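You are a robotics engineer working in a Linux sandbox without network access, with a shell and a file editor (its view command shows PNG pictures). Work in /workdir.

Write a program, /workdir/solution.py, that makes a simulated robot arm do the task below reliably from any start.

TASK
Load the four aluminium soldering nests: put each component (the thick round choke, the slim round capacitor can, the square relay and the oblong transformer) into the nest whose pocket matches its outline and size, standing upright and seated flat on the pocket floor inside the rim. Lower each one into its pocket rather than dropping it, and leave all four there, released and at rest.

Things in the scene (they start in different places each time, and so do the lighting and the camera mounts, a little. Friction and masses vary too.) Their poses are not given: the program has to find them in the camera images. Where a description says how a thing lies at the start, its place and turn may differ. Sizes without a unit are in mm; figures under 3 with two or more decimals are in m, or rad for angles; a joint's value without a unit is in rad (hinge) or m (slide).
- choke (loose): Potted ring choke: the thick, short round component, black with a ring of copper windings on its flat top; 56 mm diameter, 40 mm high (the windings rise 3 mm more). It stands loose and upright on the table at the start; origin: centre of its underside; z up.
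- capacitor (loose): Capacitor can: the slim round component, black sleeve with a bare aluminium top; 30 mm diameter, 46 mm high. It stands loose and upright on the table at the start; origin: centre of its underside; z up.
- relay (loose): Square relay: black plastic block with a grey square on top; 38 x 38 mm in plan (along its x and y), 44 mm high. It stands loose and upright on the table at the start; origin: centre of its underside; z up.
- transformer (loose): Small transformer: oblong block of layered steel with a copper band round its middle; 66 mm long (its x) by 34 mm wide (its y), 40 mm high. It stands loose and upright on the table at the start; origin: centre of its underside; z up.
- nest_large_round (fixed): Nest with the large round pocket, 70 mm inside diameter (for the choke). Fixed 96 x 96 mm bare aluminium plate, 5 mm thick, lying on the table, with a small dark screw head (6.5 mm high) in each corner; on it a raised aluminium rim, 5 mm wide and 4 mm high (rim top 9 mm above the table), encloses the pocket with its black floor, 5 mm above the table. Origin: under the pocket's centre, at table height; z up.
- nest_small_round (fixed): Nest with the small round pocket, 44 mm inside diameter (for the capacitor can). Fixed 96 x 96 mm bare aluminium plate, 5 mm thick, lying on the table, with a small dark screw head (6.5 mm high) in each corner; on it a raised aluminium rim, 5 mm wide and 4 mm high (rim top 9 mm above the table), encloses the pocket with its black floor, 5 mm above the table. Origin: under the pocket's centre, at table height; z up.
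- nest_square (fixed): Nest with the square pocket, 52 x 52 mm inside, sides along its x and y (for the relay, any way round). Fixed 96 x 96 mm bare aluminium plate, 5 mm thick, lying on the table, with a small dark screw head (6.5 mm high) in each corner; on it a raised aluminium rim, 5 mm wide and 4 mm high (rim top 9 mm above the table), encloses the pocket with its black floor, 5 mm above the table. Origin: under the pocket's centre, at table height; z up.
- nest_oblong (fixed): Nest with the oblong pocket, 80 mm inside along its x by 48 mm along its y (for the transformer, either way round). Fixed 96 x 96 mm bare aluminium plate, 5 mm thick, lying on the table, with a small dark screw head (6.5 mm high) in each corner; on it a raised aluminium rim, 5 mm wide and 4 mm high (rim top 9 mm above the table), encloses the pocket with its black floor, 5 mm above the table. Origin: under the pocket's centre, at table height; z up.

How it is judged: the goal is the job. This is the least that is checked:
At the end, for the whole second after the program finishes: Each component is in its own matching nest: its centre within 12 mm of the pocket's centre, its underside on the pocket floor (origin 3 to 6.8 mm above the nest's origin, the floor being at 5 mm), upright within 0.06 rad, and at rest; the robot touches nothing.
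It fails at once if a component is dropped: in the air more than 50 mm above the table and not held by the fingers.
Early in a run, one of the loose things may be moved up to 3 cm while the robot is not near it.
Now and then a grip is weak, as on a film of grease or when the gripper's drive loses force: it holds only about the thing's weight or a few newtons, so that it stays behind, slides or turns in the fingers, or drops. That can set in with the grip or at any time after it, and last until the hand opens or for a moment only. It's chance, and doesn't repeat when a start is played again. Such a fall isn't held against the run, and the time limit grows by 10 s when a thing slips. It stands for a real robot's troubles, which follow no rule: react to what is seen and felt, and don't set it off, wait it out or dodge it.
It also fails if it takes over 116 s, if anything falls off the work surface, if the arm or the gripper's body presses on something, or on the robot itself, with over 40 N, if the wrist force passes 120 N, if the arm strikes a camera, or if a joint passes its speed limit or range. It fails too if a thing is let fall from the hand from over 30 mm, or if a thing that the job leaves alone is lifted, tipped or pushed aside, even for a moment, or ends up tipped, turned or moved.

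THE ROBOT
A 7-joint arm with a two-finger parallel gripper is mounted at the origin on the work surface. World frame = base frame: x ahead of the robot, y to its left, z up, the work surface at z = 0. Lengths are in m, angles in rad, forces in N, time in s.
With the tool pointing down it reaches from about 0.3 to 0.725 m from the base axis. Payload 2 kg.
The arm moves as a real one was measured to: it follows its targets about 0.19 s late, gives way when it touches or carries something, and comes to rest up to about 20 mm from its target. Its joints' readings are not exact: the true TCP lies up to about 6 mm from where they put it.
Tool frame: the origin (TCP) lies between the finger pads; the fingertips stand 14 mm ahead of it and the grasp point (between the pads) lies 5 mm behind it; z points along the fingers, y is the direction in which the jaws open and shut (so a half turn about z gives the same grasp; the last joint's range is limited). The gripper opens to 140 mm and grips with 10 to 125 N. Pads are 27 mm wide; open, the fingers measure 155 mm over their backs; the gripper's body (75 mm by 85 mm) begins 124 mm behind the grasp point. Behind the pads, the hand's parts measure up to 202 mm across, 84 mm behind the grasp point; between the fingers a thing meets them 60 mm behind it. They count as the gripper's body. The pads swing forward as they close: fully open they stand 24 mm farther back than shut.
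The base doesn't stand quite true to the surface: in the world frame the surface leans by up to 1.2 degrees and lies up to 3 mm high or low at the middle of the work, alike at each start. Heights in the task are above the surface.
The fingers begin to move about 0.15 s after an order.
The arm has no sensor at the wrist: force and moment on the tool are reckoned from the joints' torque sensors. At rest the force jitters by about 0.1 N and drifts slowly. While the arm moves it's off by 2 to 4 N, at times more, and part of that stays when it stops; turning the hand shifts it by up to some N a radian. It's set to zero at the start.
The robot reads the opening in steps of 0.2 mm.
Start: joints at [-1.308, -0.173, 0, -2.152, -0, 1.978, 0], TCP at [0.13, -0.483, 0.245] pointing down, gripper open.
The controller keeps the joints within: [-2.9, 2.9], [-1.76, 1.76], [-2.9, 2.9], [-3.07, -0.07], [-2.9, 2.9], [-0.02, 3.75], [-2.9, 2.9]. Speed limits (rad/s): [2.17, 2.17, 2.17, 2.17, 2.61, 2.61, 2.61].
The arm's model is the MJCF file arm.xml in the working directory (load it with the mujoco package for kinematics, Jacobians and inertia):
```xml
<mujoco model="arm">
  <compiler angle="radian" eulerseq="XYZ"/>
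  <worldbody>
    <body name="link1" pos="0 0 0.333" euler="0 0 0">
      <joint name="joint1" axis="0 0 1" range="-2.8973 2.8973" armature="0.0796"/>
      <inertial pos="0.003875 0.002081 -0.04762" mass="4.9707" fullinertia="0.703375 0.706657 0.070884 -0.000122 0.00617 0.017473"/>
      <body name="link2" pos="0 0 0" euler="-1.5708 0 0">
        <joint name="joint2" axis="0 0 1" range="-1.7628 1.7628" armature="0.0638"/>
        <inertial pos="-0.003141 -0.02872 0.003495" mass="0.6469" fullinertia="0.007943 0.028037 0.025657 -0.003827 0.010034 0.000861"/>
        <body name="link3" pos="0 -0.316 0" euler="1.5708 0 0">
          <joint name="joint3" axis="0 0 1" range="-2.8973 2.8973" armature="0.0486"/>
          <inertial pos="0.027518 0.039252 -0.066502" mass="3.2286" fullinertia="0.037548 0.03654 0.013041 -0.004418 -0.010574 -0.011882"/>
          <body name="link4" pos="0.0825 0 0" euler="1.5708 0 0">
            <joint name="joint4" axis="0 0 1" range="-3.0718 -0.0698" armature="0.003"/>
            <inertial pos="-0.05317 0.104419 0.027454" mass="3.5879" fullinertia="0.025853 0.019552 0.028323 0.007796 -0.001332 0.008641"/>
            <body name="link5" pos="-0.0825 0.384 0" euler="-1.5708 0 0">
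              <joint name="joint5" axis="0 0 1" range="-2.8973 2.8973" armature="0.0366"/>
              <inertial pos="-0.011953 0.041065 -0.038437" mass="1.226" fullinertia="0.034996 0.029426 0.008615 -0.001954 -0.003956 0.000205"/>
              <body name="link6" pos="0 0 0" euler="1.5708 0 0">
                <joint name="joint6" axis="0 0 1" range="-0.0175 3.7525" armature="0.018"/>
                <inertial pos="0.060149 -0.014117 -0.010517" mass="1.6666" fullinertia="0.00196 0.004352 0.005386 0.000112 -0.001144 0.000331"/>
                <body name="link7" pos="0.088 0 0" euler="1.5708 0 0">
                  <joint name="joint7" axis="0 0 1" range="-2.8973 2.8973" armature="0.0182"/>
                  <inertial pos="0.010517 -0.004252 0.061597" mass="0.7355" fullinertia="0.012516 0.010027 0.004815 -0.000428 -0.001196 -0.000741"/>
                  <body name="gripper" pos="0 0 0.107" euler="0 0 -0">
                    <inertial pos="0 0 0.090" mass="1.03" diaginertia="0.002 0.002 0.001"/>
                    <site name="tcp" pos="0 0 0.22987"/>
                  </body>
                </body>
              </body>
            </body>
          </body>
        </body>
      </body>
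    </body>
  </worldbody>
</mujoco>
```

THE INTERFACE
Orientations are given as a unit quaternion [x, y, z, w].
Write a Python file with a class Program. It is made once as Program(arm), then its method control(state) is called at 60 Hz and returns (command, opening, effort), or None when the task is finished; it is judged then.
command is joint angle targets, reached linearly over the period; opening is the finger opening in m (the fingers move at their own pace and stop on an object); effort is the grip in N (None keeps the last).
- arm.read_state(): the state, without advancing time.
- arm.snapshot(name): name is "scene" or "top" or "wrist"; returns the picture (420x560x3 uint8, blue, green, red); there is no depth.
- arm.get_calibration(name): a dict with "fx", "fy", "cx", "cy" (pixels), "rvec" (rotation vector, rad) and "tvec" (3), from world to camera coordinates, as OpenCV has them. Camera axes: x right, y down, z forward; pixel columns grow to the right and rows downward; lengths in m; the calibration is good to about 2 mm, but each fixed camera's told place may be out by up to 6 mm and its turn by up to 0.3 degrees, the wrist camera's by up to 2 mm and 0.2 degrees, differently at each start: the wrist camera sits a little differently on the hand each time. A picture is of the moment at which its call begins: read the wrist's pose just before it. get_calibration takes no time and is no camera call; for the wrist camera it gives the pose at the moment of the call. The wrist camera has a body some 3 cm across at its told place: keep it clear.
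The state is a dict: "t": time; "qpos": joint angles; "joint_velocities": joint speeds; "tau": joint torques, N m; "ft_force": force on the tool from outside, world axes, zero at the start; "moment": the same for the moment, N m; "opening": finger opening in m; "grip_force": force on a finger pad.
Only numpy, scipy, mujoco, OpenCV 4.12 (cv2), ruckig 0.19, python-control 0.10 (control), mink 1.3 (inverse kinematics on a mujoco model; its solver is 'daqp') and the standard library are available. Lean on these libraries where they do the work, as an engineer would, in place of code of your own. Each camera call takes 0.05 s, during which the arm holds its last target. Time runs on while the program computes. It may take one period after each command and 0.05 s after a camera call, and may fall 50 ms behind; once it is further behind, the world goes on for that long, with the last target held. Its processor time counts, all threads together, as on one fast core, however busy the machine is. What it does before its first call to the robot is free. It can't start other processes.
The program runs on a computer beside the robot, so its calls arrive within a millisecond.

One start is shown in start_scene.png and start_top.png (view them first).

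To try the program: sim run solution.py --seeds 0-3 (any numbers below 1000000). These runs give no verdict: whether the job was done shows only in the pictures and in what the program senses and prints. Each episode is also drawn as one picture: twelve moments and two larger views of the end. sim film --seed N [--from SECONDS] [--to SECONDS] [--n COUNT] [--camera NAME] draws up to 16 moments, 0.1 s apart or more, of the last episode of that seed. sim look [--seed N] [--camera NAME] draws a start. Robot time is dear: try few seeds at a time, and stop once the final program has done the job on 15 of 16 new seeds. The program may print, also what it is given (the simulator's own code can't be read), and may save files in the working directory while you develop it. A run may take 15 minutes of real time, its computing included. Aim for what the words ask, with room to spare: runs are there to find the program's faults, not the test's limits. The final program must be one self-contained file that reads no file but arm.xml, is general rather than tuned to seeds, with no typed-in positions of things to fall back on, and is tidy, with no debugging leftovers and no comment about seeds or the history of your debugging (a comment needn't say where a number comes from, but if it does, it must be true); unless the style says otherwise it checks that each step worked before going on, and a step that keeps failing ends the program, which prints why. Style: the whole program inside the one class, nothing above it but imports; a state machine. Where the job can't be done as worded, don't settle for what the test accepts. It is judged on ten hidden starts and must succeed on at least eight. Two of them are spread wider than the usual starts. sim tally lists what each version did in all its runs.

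View /workdir/start_scene.png

View /workdir/start_top.png

```bash
cd /workdir; ls -la; sim --help; sim run --help; sim look --help; sim film --help; nproc; python -V
```

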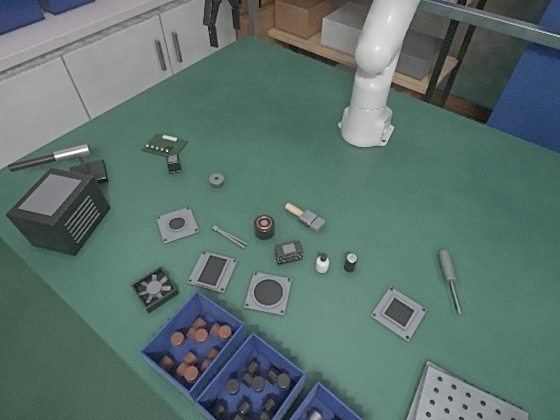

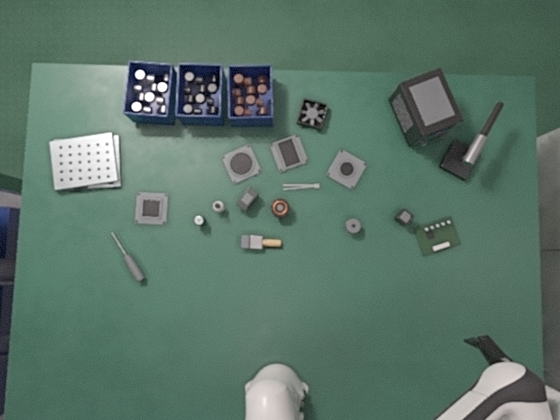

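```text
total 676
drwxr-xr-x  3 agent agent   4096 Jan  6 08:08 .
drwxr-xr-x 23 root  root    4096 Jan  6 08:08 ..
-rw-r--r--  1 agent agent   2537 Jan  1  1970 arm.xml
drwxr-xr-x  2 agent agent   4096 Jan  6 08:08 pics
-rw-r--r--  1 agent agent 349764 Jan  1  1970 start_scene.png
-rw-r--r--  1 agent agent 322199 Jan  1  1970 start_top.png
usage: sim [-h] {run,look,film,tally} ...

positional arguments:
  {run,look,film,tally}

options:
  -h, --help            show this help message and exit
usage: sim run [-h] [--seeds SEEDS] [--film] program

positional arguments:
  program

options:
  -h, --help     show this help message and exit
  --seeds SEEDS
  --film
usage: sim look [-h] [--seed SEED] [--camera CAMERA]

options:
  -h, --help       show this help message and exit
  --seed SEED
  --camera CAMERA
usage: sim film [-h] [--seed SEED] [--from START] [--to STOP] [--n N]
                [--camera CAMERA]

options:
  -h, --help       show this help message and exit
  --seed SEED
  --from START
  --to STOP
  --n N
  --camera CAMERA
4
Python 3.13.15
```

```bash
cd /workdir; for s in 1 2 3 4 5 6; do sim look --seed $s --camera top; done; sim look --seed 1 --camera wrist; sim look --seed 1; ls pics; sim tally
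```

```text
picture: /workdir/pics/look_1.png
picture: /workdir/pics/look_2.png
picture: /workdir/pics/look_3.png
picture: /workdir/pics/look_4.png
picture: /workdir/pics/look_5.png
picture: /workdir/pics/look_6.png
picture: /workdir/pics/look_7.png
picture: /workdir/pics/look_8.png
look_1.png
look_2.png
look_3.png
look_4.png
look_5.png
look_6.png
look_7.png
look_8.png
no runs yet
```

```bash
cd /workdir; python -c "
import cv2,numpy as np
I=[cv2.imread(f'pics/look_{i}.png') for i in range(1,9)]
print([i.shape for i in I])
cv2.imwrite('m.png',np.vstack([np.hstack(I[:3]),np.hstack(I[3:6])]))
cv2.imwrite('m2.png',np.hstack(I[6:8]))"
```

View /workdir/m.png

View /workdir/m2.png

```text
[(420, 560, 3), (420, 560, 3), (420, 560, 3), (420, 560, 3), (420, 560, 3), (420, 560, 3), (420, 560, 3), (420, 560, 3)]
```

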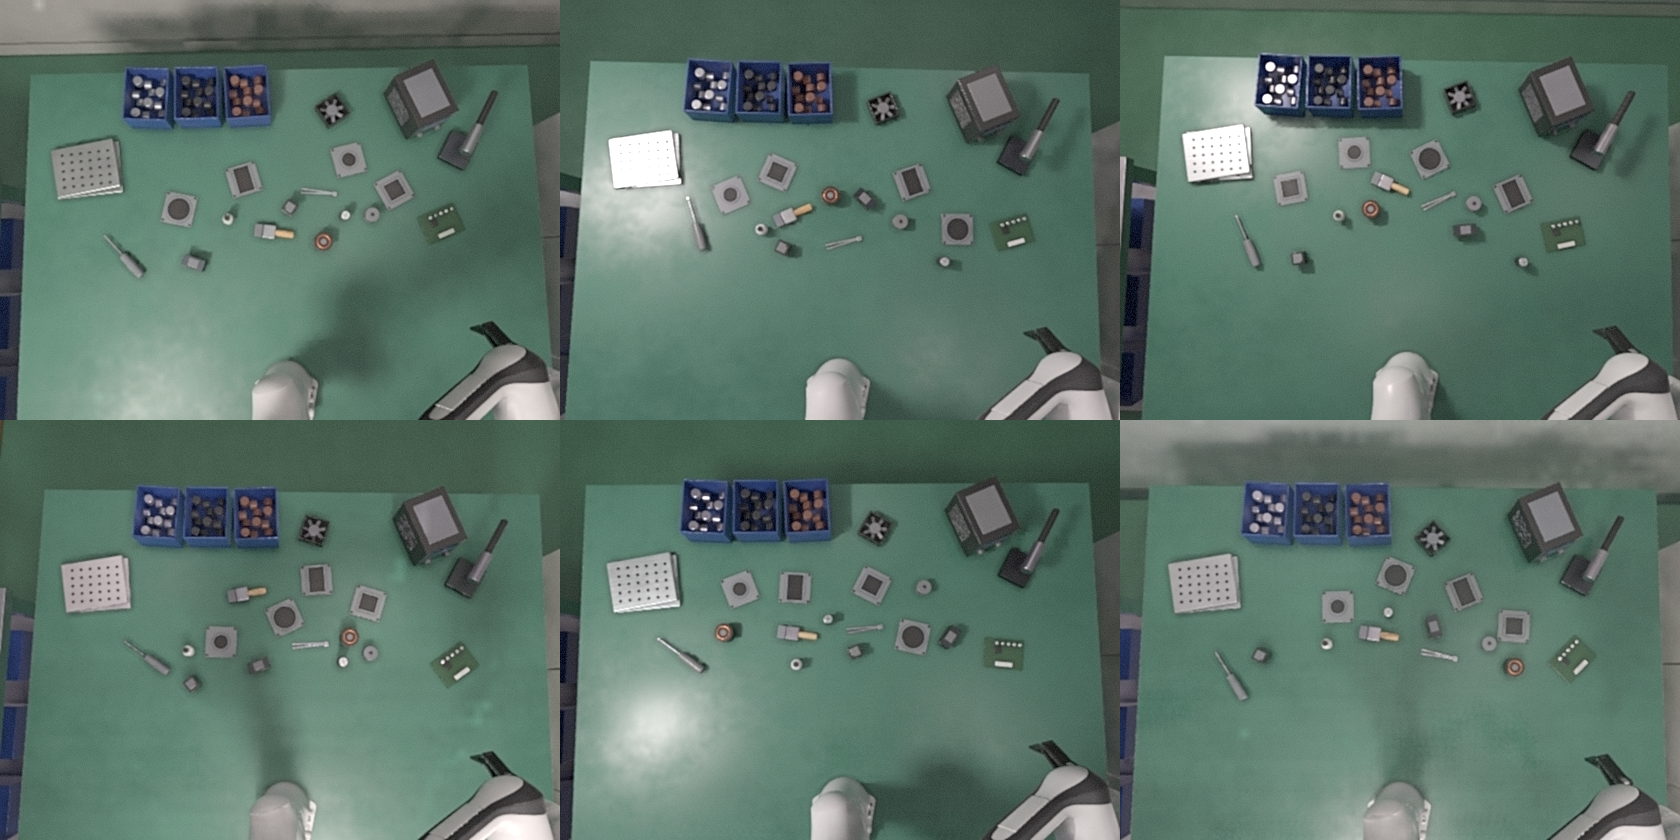

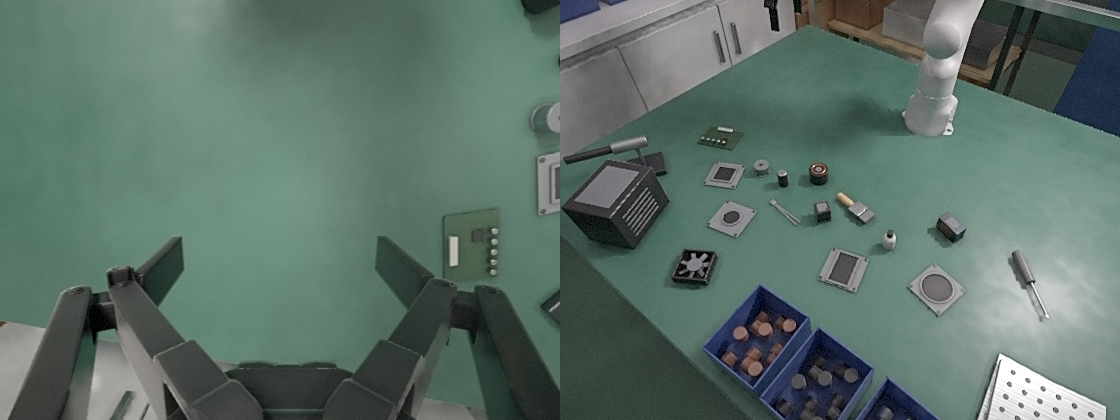

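```bash
mkdir -p /workdir/dev /workdir/data; cd /workdir; cat > dev/probe0.py <<'E'
import numpy as np, cv2, pickle, mujoco, time
class Program:
    def __init__(s, arm):
        s.arm=arm
        m=mujoco.MjModel.from_xml_path('arm.xml'); d=mujoco.MjData(m)
        st=arm.read_state(); d.qpos[:]=st['qpos']; mujoco.mj_kinematics(m,d)
        p=d.site_xpos[0]; R=d.site_xmat[0].reshape(3,3)
        np.set_printoptions(precision=4,suppress=True)
        print(st,p,R)
        for n in ('top','scene','wrist'):
            c=arm.get_calibration(n); print(n,c)
            Rc=cv2.Rodrigues(np.array(c['rvec'],float))[0]; pc=-Rc.T@np.array(c['tvec'])
            print(pc,Rc.T)
        print(R.T@(pc-p),R.T@Rc.T)
    def control(s,st): return None
E
sim run dev/probe0.py --seeds 1
```

```text
seed 1: ran (1.3 s)
  peaks (forces smoothed over 0.04 s; joint_speed as a share of its limit): {'wrist_N': 0.08, 'joint_speed': 0.0}
  printed:
    {'t': 0.0, 'qpos': array([-1.308 , -0.1683,  0.    , -2.152 ,  0.    ,  1.9784, -0.    ]), 'joint_velocities': array([-0.001 , -0.0007,  0.0012,  0.0002,  0.0006,  0.0008,  0.    ]), 'tau': array([  0.1768, -25.8424,   0.1361,  24.5491,   0.7057,   2.7565,
             0.0576]), 'ft_force': array([0., 0., 0.]), 'moment': array([ 0.0025, -0.0058,  0.0017]), 'grip_force': 0.0, 'opening': 0.139986} [ 0.1298 -0.4823  0.2425] [[ 0.2598 -0.9657 -0.0013]
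     [-0.9657 -0.2598  0.005 ]
     [-0.0052 -0.     -1.    ]]
    top {'fx': 413.59048728035145, 'fy': 413.59048728035145, 'cx': 282.0333329861142, 'cy': 213.81852993315906, 'rvec': array([ 2.1492, -2.1947,  0.0702]), 'tvec': array([0.0208, 0.5045, 1.2404])}
    [ 0.4025 -0.0095  1.2773] [[-0.0203 -0.9965  0.0811]
     [-0.9996  0.0216  0.0156]
     [-0.0173 -0.0808 -0.9966]]
    scene {'fx': 369.96111342338395, 'fy': 369.96111342338395, 'cx': 282.25793192194516, 'cy': 210.19240044347734, 'rvec': array([ 1.1862,  2.4118, -0.8468]), 'tvec': array([ 0.282 , -0.2954,  1.2515])}
    [0.9981 0.3761 0.7716] [[-0.6029  0.6063 -0.5186]
     [ 0.7974  0.4789 -0.3671]
     [ 0.0257 -0.6349 -0.7722]]
    wrist {'fx': 290.6035723274783, 'fy': 290.6035723274783, 'cx': 272.95931314398877, 'cy': 211.4889696716668, 'rvec': array([-2.8891, -0.3815, -0.0431]), 'tvec': array([ 0.0062, -0.5141,  0.3455])}
    [ 0.1038 -0.4093  0.4532] [[ 0.9657  0.2528  0.0584]
     [ 0.2595 -0.9405 -0.2193]
     [-0.0005  0.227  -0.9739]]
    [-0.0784  0.0061 -0.2102] [[ 0.0003  0.9727  0.2321]
     [-1.      0.0002  0.0006]
     [ 0.0005 -0.2321  0.9727]]
1 run
```

```bash
cd /workdir; cat > dev/probe1.py <<'E'
import numpy as np, cv2, pickle, mujoco, mink, time, ruckig
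from scipy.spatial.transform import Rotation as Rot
class Program:
    def __init__(s, arm):
        s.arm=arm
        s.m=mujoco.MjModel.from_xml_path('arm.xml'); s.d=mujoco.MjData(s.m)
        s.cfg=mink.Configuration(s.m)
        s.task=mink.FrameTask('tcp','site',1.0,0.5,lm_damping=1e-3)
        s.post=mink.PostureTask(s.m,[0,0,0.05,0,0,0,0]); s.post.set_target(np.zeros(7))
        s.st=arm.read_state(); s.cfg.update(s.st['qpos'])
        p,R=s.fk(s.st['qpos']); s.pose=np.r_[p,np.arctan2(R[1,0],R[0,0])]
        s.log=[];s.pics=[];s.off=np.zeros(7);s.ki=0;s.hist=[s.cfg.q.copy()]*30;s.open=0.14
        s.g=s.main()
    def fk(s,q):
        s.d.qpos[:]=q; mujoco.mj_kinematics(s.m,s.d); return s.d.site_xpos[0].copy(),s.d.site_xmat[0].reshape(3,3).copy()
    def ik(s):
        R=Rot.from_euler('xz',[np.pi,s.pose[3]]).as_matrix()
        s.task.set_target(mink.SE3.from_rotation_and_translation(mink.SO3.from_matrix(R),s.pose[:3]))
        for i in range(2):
            v=mink.solve_ik(s.cfg,[s.task,s.post],1/60,'daqp',1e-6); s.cfg.integrate_inplace(v,1/60)
        return s.cfg.q.copy()
    def move(s,goal,v=0.35):
        goal=np.array(goal,float)
        i=ruckig.InputParameter(4);i.current_position=s.pose;i.target_position=goal
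        i.max_velocity=[v,v,v,1.2];i.max_acceleration=[1,1,1,3];i.max_jerk=[6,6,6,20];i.synchronization=ruckig.Synchronization.Phase
        tr=ruckig.Trajectory(4);ruckig.Ruckig(4).calculate(i,tr)
        for t in np.arange(1/60,tr.duration+1/60,1/60):
            s.pose=np.array(tr.at_time(min(t,tr.duration))[0]); yield
    def wait(s,T):
        for i in range(int(T*60)): yield
    def snap(s,n):
        st=s.arm.read_state();c=s.arm.get_calibration(n);s.pics.append(dict(name=n,cal=c,st=st,img=s.arm.snapshot(n)))
    def main(s):
        s.snap('top');s.snap('scene');s.snap('wrist')
        yield from s.move([0.5,-0.25,0.25,0]); yield from s.wait(1.5); s.snap('wrist')
        yield from s.move([0.55,0,0.25,0]); yield from s.wait(1.5); s.snap('wrist')
        yield from s.move([0.5,0.25,0.25,0]); yield from s.wait(1.5); s.snap('wrist')
        yield from s.move([0.5,0.25,0.12,0],0.15); yield from s.wait(1.5); s.snap('wrist')
        s.ki=3
        yield from s.wait(2); s.snap('wrist'); s.open=0.08
        for g in [[0.55,0.12,0.12,0],[0.5,0,0.12,0],[0.6,-0.1,0.12,0],[0.5,-0.2,0.12,0],[0.52,-0.25,0.12,0.8],[0.5,-0.15,0.12,-1.2],[0.5,-0.15,0.10,-1.2],[0.505,-0.15,0.10,-1.2]]:
            yield from s.move(g); yield from s.wait(2); s.snap('wrist')
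        s.open=0.04; yield from s.wait(1.2); s.snap('wrist')
        s.open=0.0; yield from s.wait(1.2); s.snap('wrist')
    def control(s,st):
        s.st=st
        try: next(s.g)
        except StopIteration:
            pickle.dump((s.log,s.pics),open('data/probe1.pk','wb')); return None
        t0=time.process_time();q=s.ik(); s.hist.append(q)
        s.off+=s.ki/60*(s.hist[-12]-st['qpos'])
        s.log.append(dict(st,ref=q,cmd=q+s.off,pose=s.pose.copy(),p=s.fk(st['qpos'])[0],cpu=time.process_time()-t0))
        return q+s.off,s.open,40
E
sim run dev/probe1.py --seeds 1; python -c "import matplotlib; print(1)"
python -c "
import pickle,cv2,numpy as np
l,p=pickle.load(open('data/probe1.pk','rb'))
I=[x['img'] for x in p if x['name']=='wrist'][1:]
print(len(I))
cv2.imwrite('m.png',np.vstack([np.hstack(I[i:i+3]) for i in (0,3,6)]))
cv2.imwrite('m2.png',np.vstack([np.hstack(I[i:i+3]) for i in (9,12)]))
"
```

View /workdir/m.png

View /workdir/m2.png

```text
seed 1: ran (41.71 s, 0.11 s of it while the program computed)
  peaks (forces smoothed over 0.04 s; joint_speed as a share of its limit): {'wrist_N': 2.95, 'joint_speed': 0.54}
seed 1 drawn, picture: /workdir/pics/film_2_1.png
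1 run
1
15
```

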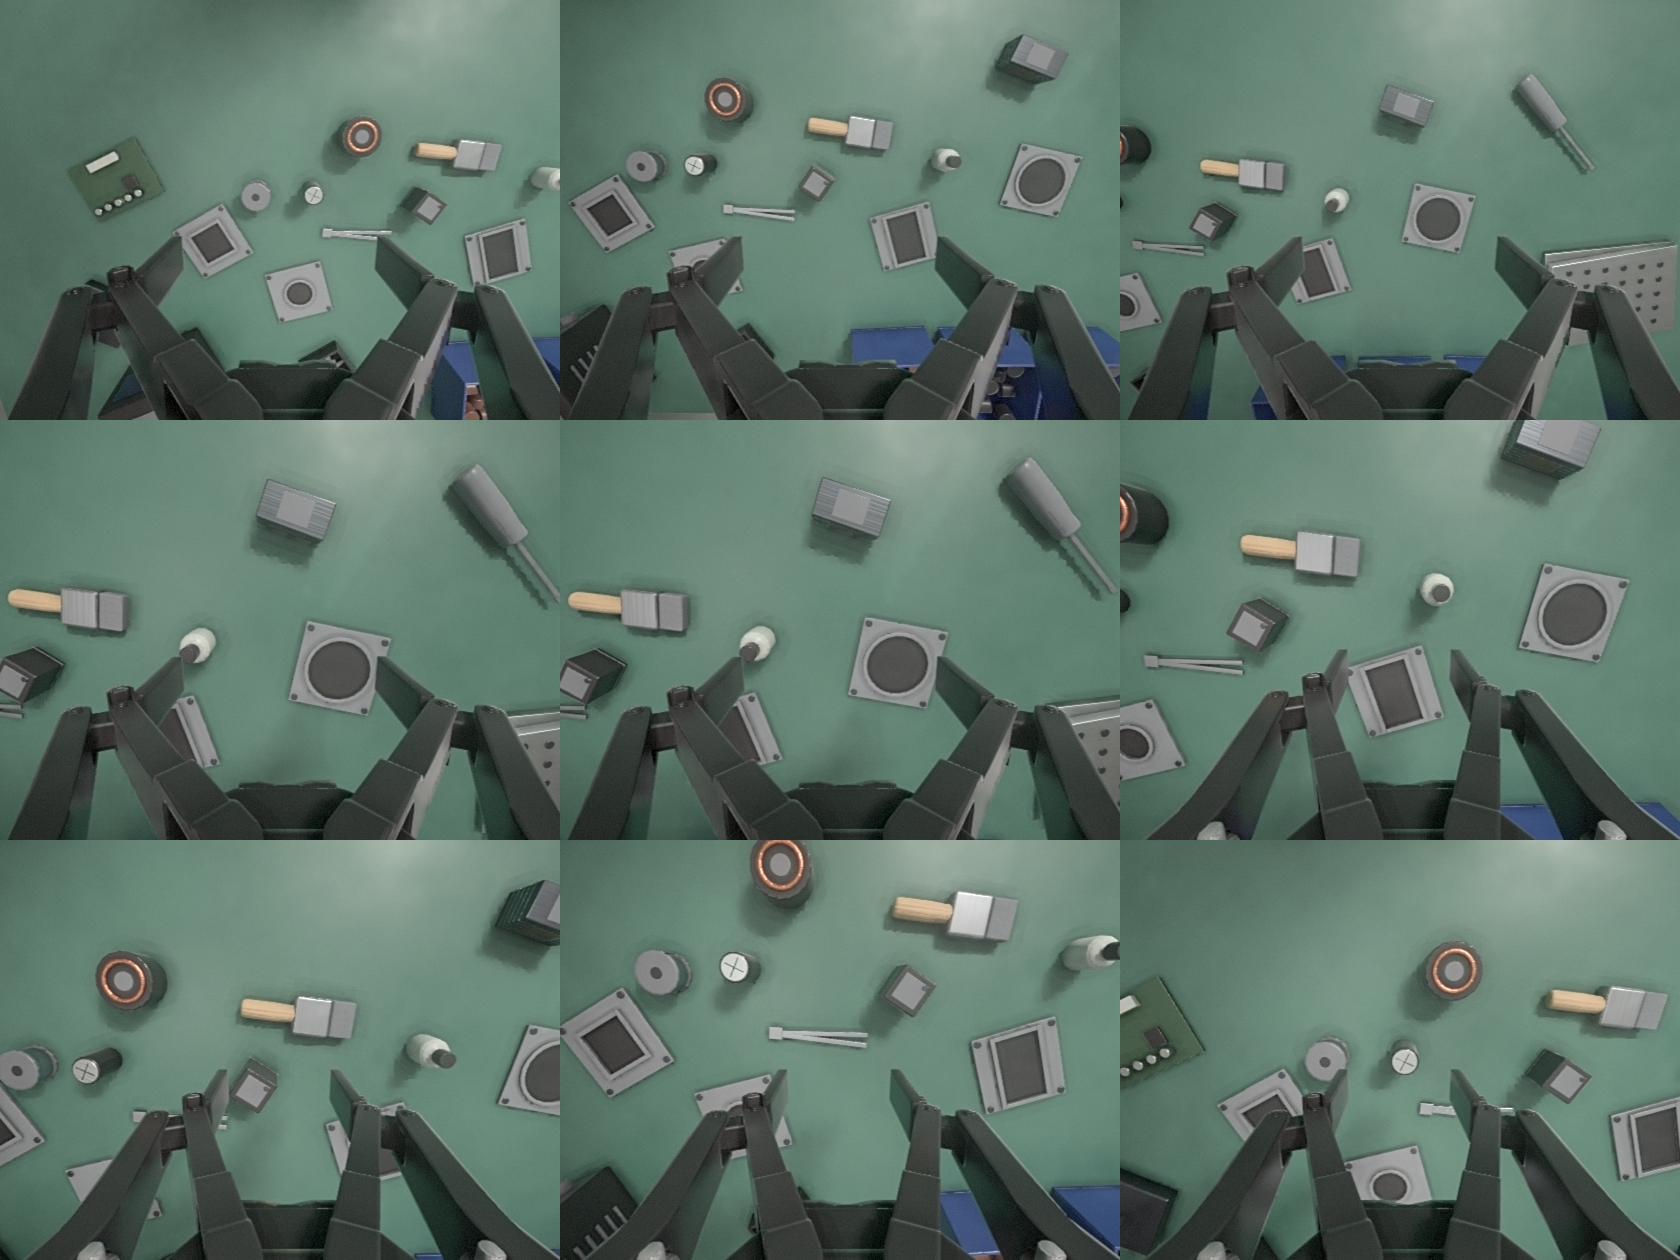

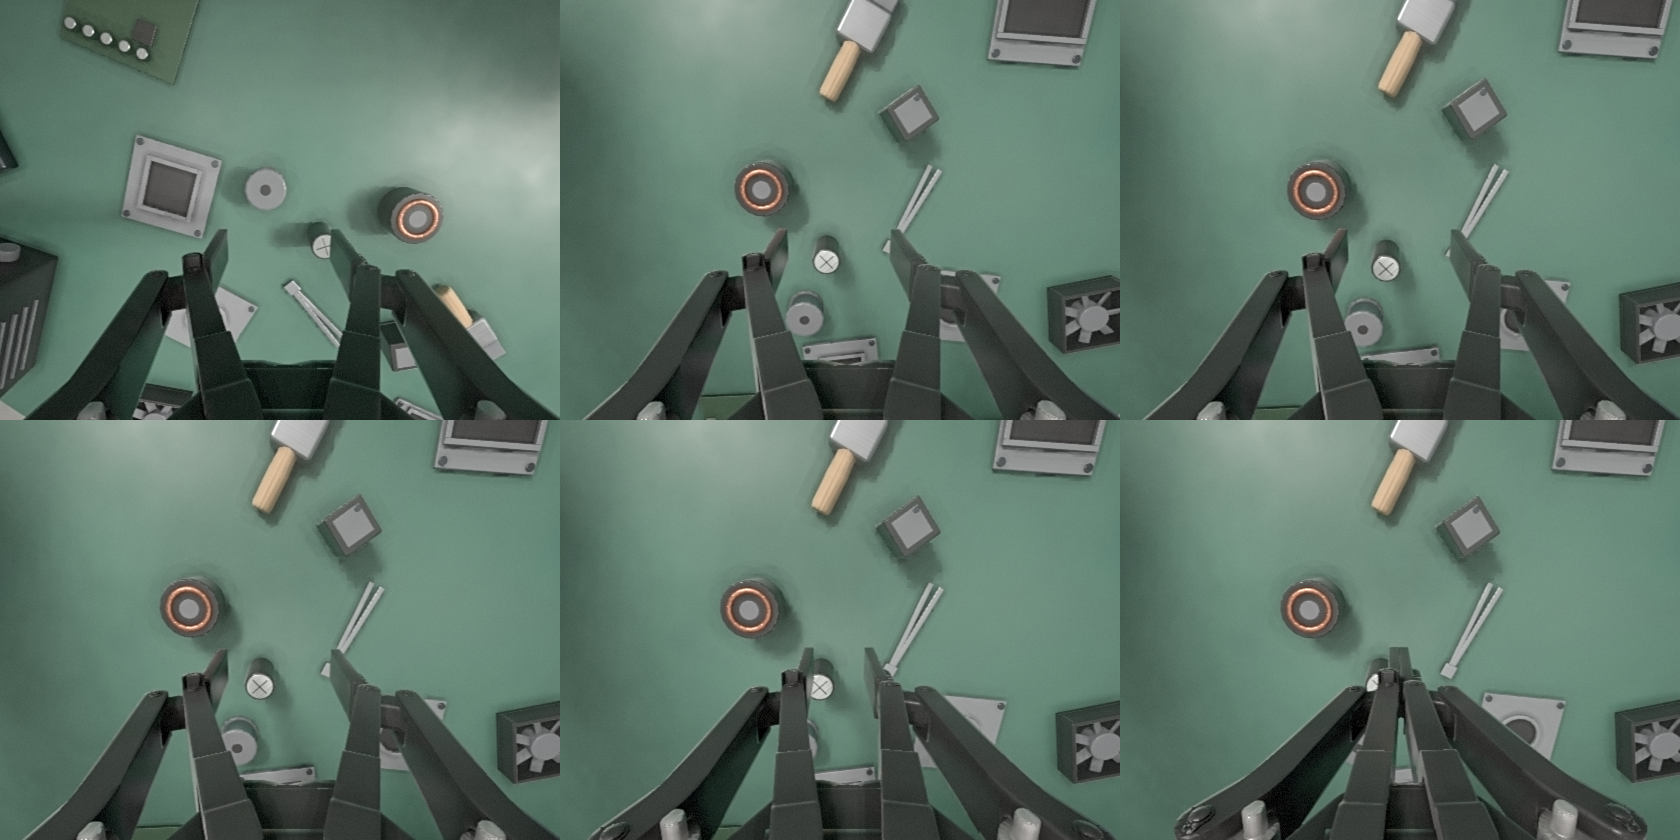

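```bash
cd /workdir; cat > dev/pl1.py <<'E'
import pickle,cv2,numpy as np,matplotlib; matplotlib.use('Agg'); import matplotlib.pyplot as P
l,p=pickle.load(open('data/probe1.pk','rb'))
A={k:np.array([x[k] for x in l]) for k in l[0]}
f,a=P.subplots(6,1,figsize=(18,15),sharex=True);t=A['t']
a[0].plot(t,A['pose'][:,:3]);a[0].plot(t,A['p'],'--')
a[1].plot(t[11:],1e3*(A['p'][11:]-A['pose'][:-11,:3]));a[1].set_ylim(-20,20)
a[2].plot(t[11:],1e3*(A['qpos'][11:]-A['cmd'][:-11]));a[2].legend(range(1,8));a[2].set_ylim(-40,40)
a[3].plot(t,1e3*(A['cmd']-A['ref']))
a[4].plot(t,A['ft_force']);a[5].plot(t,A['opening'])
for x in a:x.grid()
P.tight_layout();P.savefig('m.png');print(A['cpu'].mean(),A['cpu'].max())
W=[x['img'] for x in p if x['name']=='wrist'][1:]
C=[(3,295,95),(3,340,248),(7,180,128),(7,350,150),(7,105,130),(7,60,200),(7,462,222),(10,200,190),(5,420,40),(6,530,50),(0,300,290),(5,315,170)]
T=[cv2.resize(cv2.getRectSubPix(W[i],(120,120),(x,y)),None,fx=3.5,fy=3.5,interpolation=cv2.INTER_CUBIC) for i,x,y in C]
cv2.imwrite('m2.png',np.vstack([np.hstack(T[i:i+4]) for i in (0,4,8)]))
E
python dev/pl1.py
```

View /workdir/m.png

View /workdir/m2.png

```text
0.00038844677368866514 0.02978323999999999
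```

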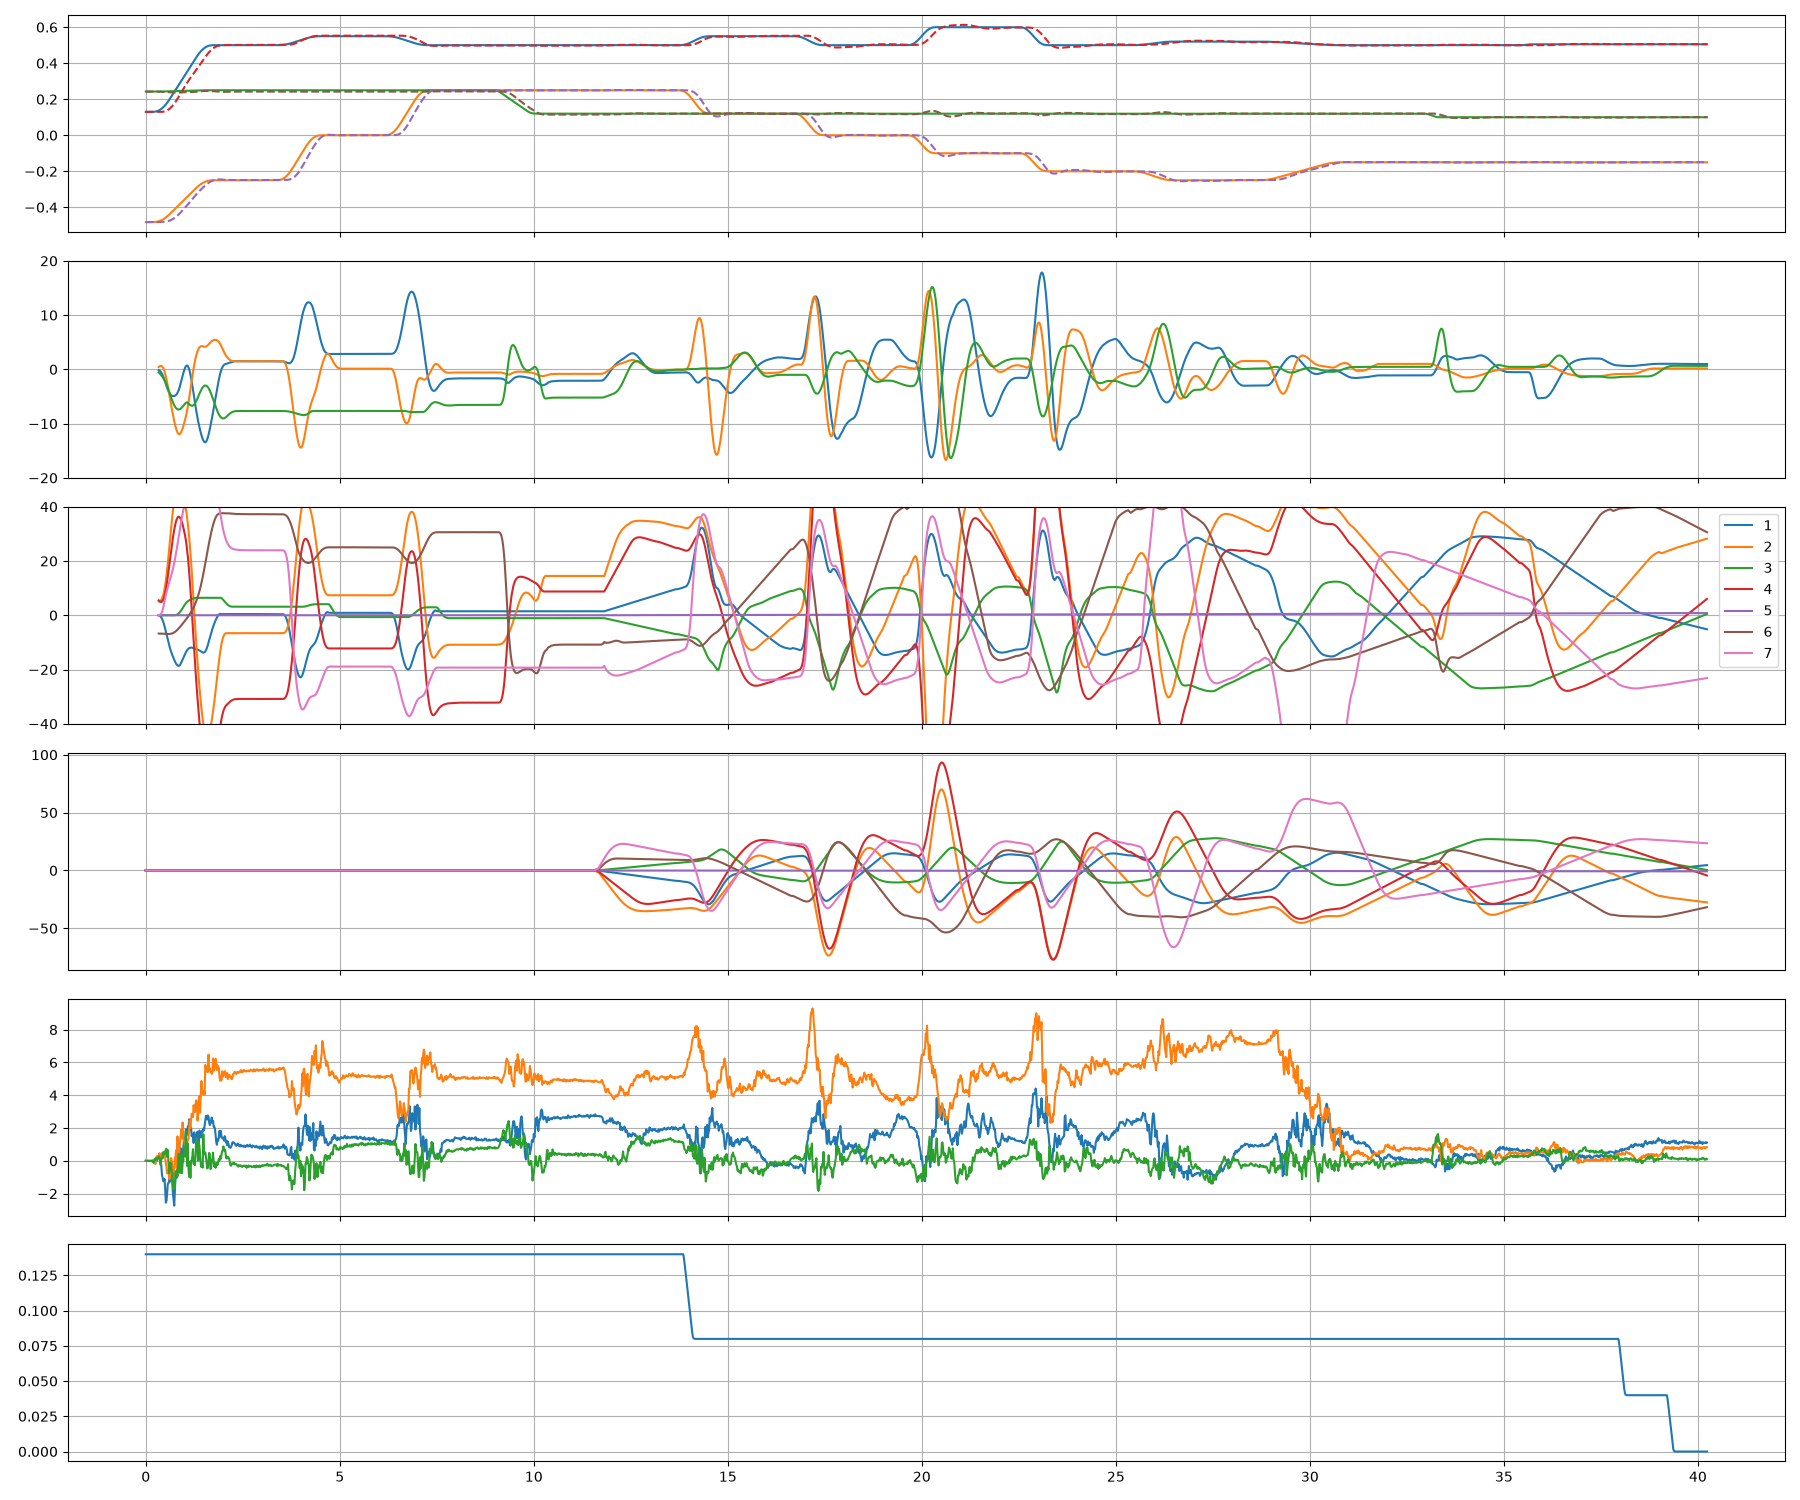

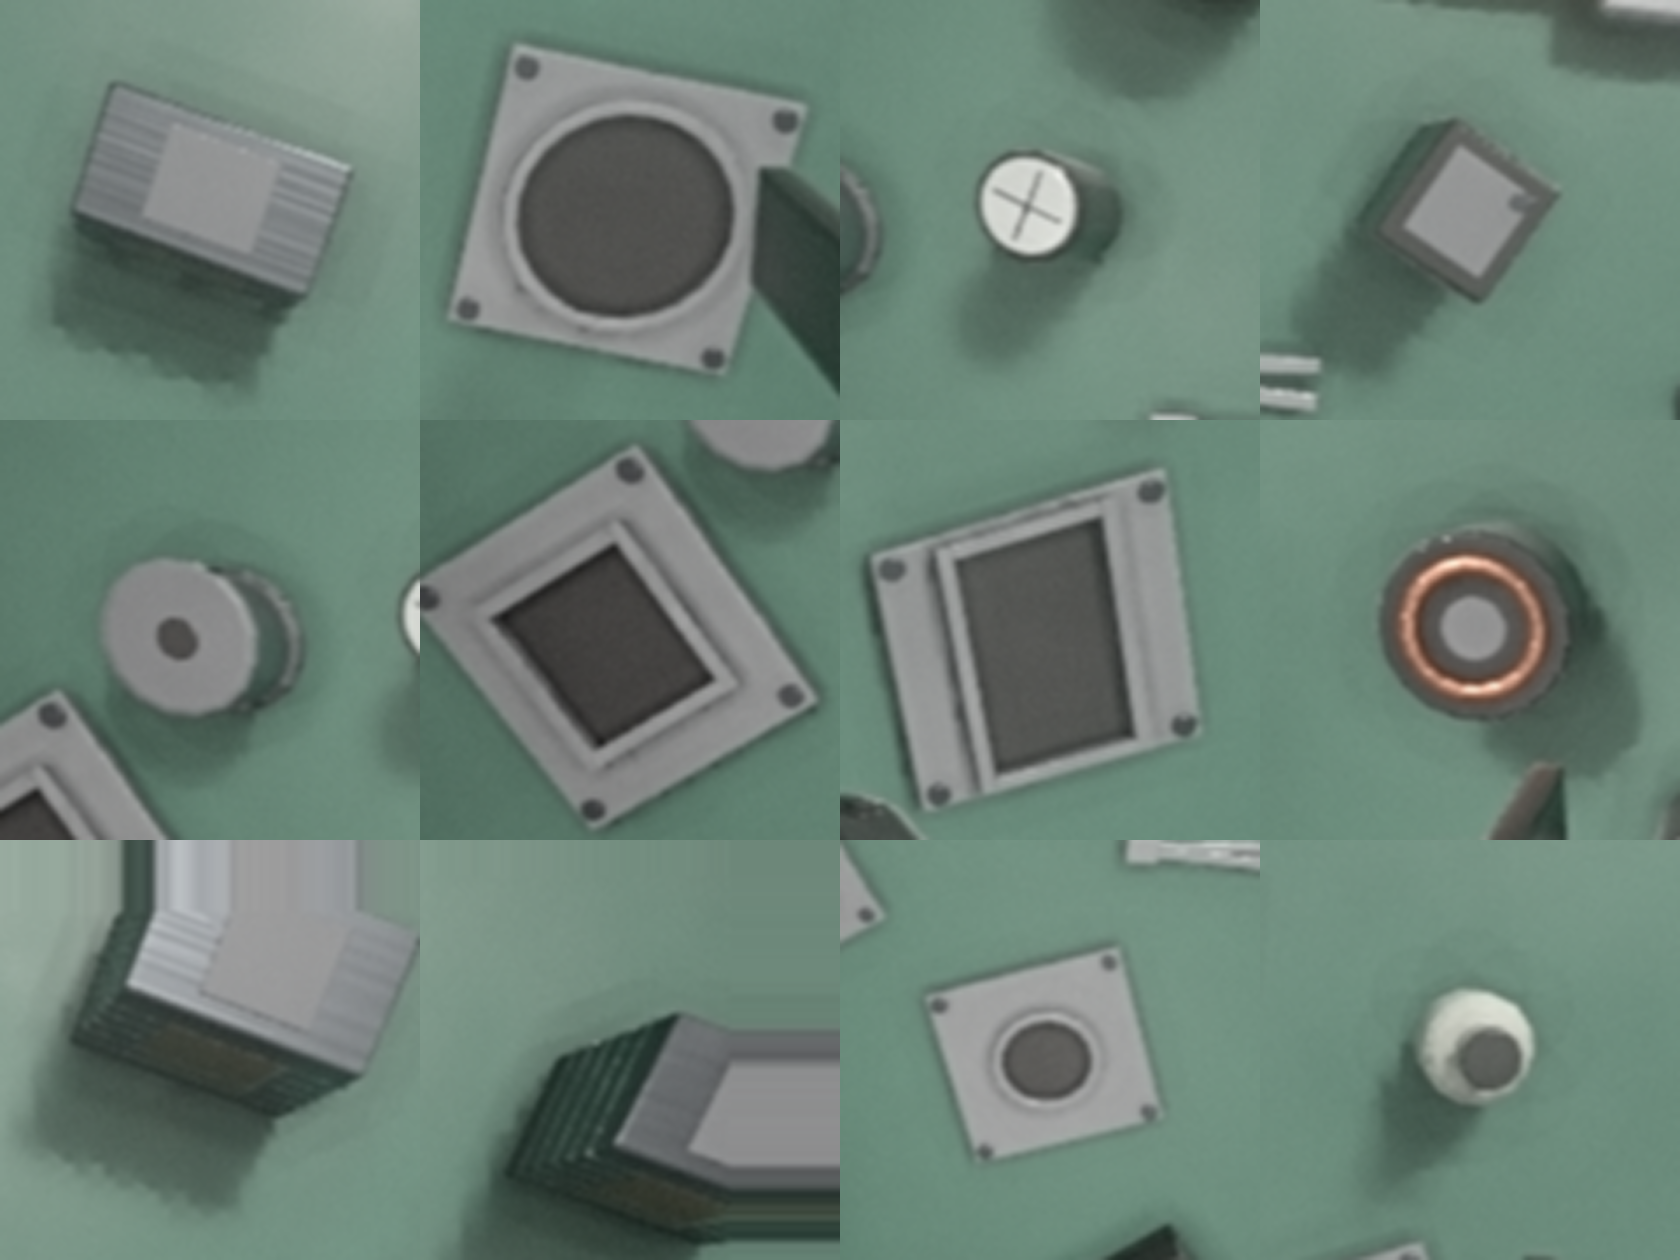

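```bash
cd /workdir; cat > dev/id.py <<'E'
import pickle,numpy as np,mujoco,matplotlib; matplotlib.use('Agg'); import matplotlib.pyplot as P
from scipy.signal import savgol_filter as sg
np.set_printoptions(precision=2,suppress=True,linewidth=160)
l,p=pickle.load(open('data/probe1.pk','rb'))
A={k:np.array([x[k] for x in l]) for k in l[0]}
t=np.arange(A['t'][0],A['t'][-1],1/60)
I=lambda X,tt,t0=A['t']:np.stack([np.interp(tt,t0,X[:,j]) for j in range(7)],1)
q=I(A['qpos'],t);v=I(A['joint_velocities'],t);tau=I(A['tau'],t);a=sg(v,7,2,1,1/60,axis=0)
m=mujoco.MjModel.from_xml_path('arm.xml');d=mujoco.MjData(m)
J=[];Ma=[];G=[]
for i in range(len(t)):
    d.qpos[:]=q[i];d.qvel[:]=v[i];mujoco.mj_forward(m,d);jp=np.zeros((3,7));jr=jp.copy()
    mujoco.mj_jac(m,d,jp,jr,d.body('gripper').xpos,d.body('gripper').id);J.append(np.r_[jp,jr]);r=np.zeros(7);mujoco.mj_mulM(m,d,r,a[i]);Ma.append(r);G.append(d.qfrc_bias.copy())
J=np.array(J);Ma=np.array(Ma);G=np.array(G)
Jp=np.einsum('nki,nkj->nij',J[:,:3],J[:,:3]);Jr=np.einsum('nki,nkj->nij',J[:,3:],J[:,3:])
Kq=np.array([40,30,50,25,35,25,10.]);Kd=np.array([4,6,5,5,3,2,1.])
f,ax=P.subplots(7,2,figsize=(18,16))
for dl in (0,.017,.033,.05,.067,.083,.1):
    e=I(A['cmd'],t-dl)-q
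    X=[];Y=[]
    for j in (0,1,2,3,5,6):
        k=abs(v[:,j])>0.02;E=np.eye(7)[j]
        mv=lambda M,x:np.einsum('nj,nj->n',M[:,j],x)[:,None]
        X.append(np.c_[mv(Jp,e),mv(Jr,e),-mv(Jp,v),-mv(Jr,v),(Kq[j]*e[:,j]),-v[:,j,None]*E,-np.sign(v[:,j,None])*E,np.ones((len(t),1))*E][k]);Y.append(Ma[k,j])
    X=np.vstack(X);Y=np.concatenate(Y)
    y=Y-X[:,4];X2=np.delete(X,4,1);c=np.linalg.lstsq(X2,y,rcond=None)[0];print(dl,np.std(X2@c-y),c)
    c=np.linalg.lstsq(X,Y,rcond=None)[0];print('   ',np.std(X@c-Y),c)
e=I(A['cmd'],t-.033)-q
u=np.einsum('nij,nj->ni',400*Jp+15*Jr+np.diag(Kq),e)-np.einsum('nij,nj->ni',37*Jp+2*Jr+np.diag(Kd),v)
for j in range(7):
    ax[j,0].plot(v[:,j],u[:,j]-Ma[:,j],'.',ms=2);ax[j,0].set_xlim(-.4,.4);ax[j,1].plot(t,tau[:,j]-G[:,j],t,u[:,j],t,Ma[:,j])
P.tight_layout();P.savefig('m.png')
print(np.std(np.diff(A['qpos'][170:190],axis=0),0)*1e6)
E
python dev/id.py
```

View /workdir/m.png

```text
0 0.3836406160211428 [123.59  -1.4   14.34   0.03   7.94   6.19   3.01   7.25  -0.     4.46   1.76   1.29   0.95   0.6    0.76  -0.     0.56   0.2    0.22   0.82  -0.4   -0.32
   0.     0.22  -0.03]
    0.26513290767532044 [190.95   2.86  30.83   0.9    0.35   2.14   2.06   4.83   2.92   0.     1.41   0.46   0.86   0.61   0.16   0.43   0.     0.17   0.15   0.     0.83   0.02
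  -0.52   0.    -0.01  -0.02]
0.017 0.32826034282460304 [156.04   0.6   18.1    0.41   7.49   6.18   3.73   6.97   0.     4.08   1.64   1.24   0.98   0.61   0.78   0.     0.58   0.24   0.23   0.96  -0.38  -0.41
   0.     0.2   -0.02]
    0.2354554664375374 [217.39   4.34  32.44   1.11   0.4    2.41   2.49   5.03   3.14  -0.     1.47   0.52   0.85   0.67   0.21   0.47  -0.     0.22   0.19   0.03   0.96  -0.01
  -0.59   0.    -0.01  -0.01]
0.033 0.27505485352601067 [192.92   3.19  21.72   0.83   7.08   6.2    4.3    6.69   0.     3.71   1.51   1.18   1.02   0.64   0.8    0.     0.61   0.29   0.24   1.11  -0.37  -0.52
   0.     0.18  -0.01]
    0.20504881778170073 [246.95   6.26  33.8    1.36   0.46   2.76   3.     5.18   3.4   -0.     1.54   0.58   0.84   0.75   0.27   0.53  -0.     0.28   0.24   0.06   1.1   -0.06
  -0.67   0.    -0.01  -0.01]
0.05 0.21770701270411089 [240.43   6.77  25.56   1.33   6.63   6.28   4.8    6.37  -0.     3.29   1.38   1.11   1.07   0.68   0.83  -0.     0.65   0.37   0.25   1.31  -0.37  -0.65
   0.     0.15  -0.01]
    0.17085205521622937 [284.27   8.97  34.92   1.67   0.55   3.25   3.71   5.32   3.76  -0.     1.65   0.67   0.84   0.85   0.37   0.61   0.     0.36   0.32   0.11   1.29  -0.13
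  -0.77   0.    -0.01  -0.01]
0.067 0.16353877700592448 [298.19  11.06  29.28   1.81   6.17   6.41   5.22   6.02   0.     2.85   1.24   1.04   1.14   0.74   0.87   0.     0.69   0.46   0.26   1.54  -0.39  -0.81
   0.     0.11  -0.  ]
    0.13913579998138664 [328.72  12.31  35.52   1.98   0.67   3.89   4.62   5.45   4.23   0.     1.78   0.78   0.85   0.98   0.51   0.71  -0.     0.48   0.41   0.16   1.52  -0.22
  -0.9    0.    -0.    -0.  ]
0.083 0.131130601175419 [363.37  15.35  32.49   2.15   5.7    6.56   5.55   5.67  -0.     2.41   1.11   0.97   1.21   0.8    0.91   0.     0.73   0.55   0.27   1.8   -0.42  -0.99
   0.     0.07   0.  ]
    0.12496038628201452 [378.47  15.8   35.47   2.2    0.83   4.59   5.66   5.61   4.8   -0.     1.91   0.9    0.88   1.13   0.68   0.83   0.     0.62   0.52   0.22   1.79  -0.34
  -1.03   0.     0.01   0.  ]
0.1 0.15174039405105202 [444.15  19.61  35.19   2.31   5.13   6.74   5.85   5.3   -0.     1.92   0.99   0.9    1.3    0.86   0.98  -0.     0.77   0.63   0.3    2.12  -0.47  -1.21
   0.     0.02   0.01]
    0.1516063836114137 [441.64  19.56  34.71   2.31   1.03   5.32   6.89   5.85   5.44   0.     2.     1.02   0.92   1.32   0.88   1.     0.     0.79   0.64   0.31   2.13  -0.49
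  -1.2    0.     0.03   0.01]
[ 6.61  8.03 10.6   7.34 12.6  10.29  8.19]
```

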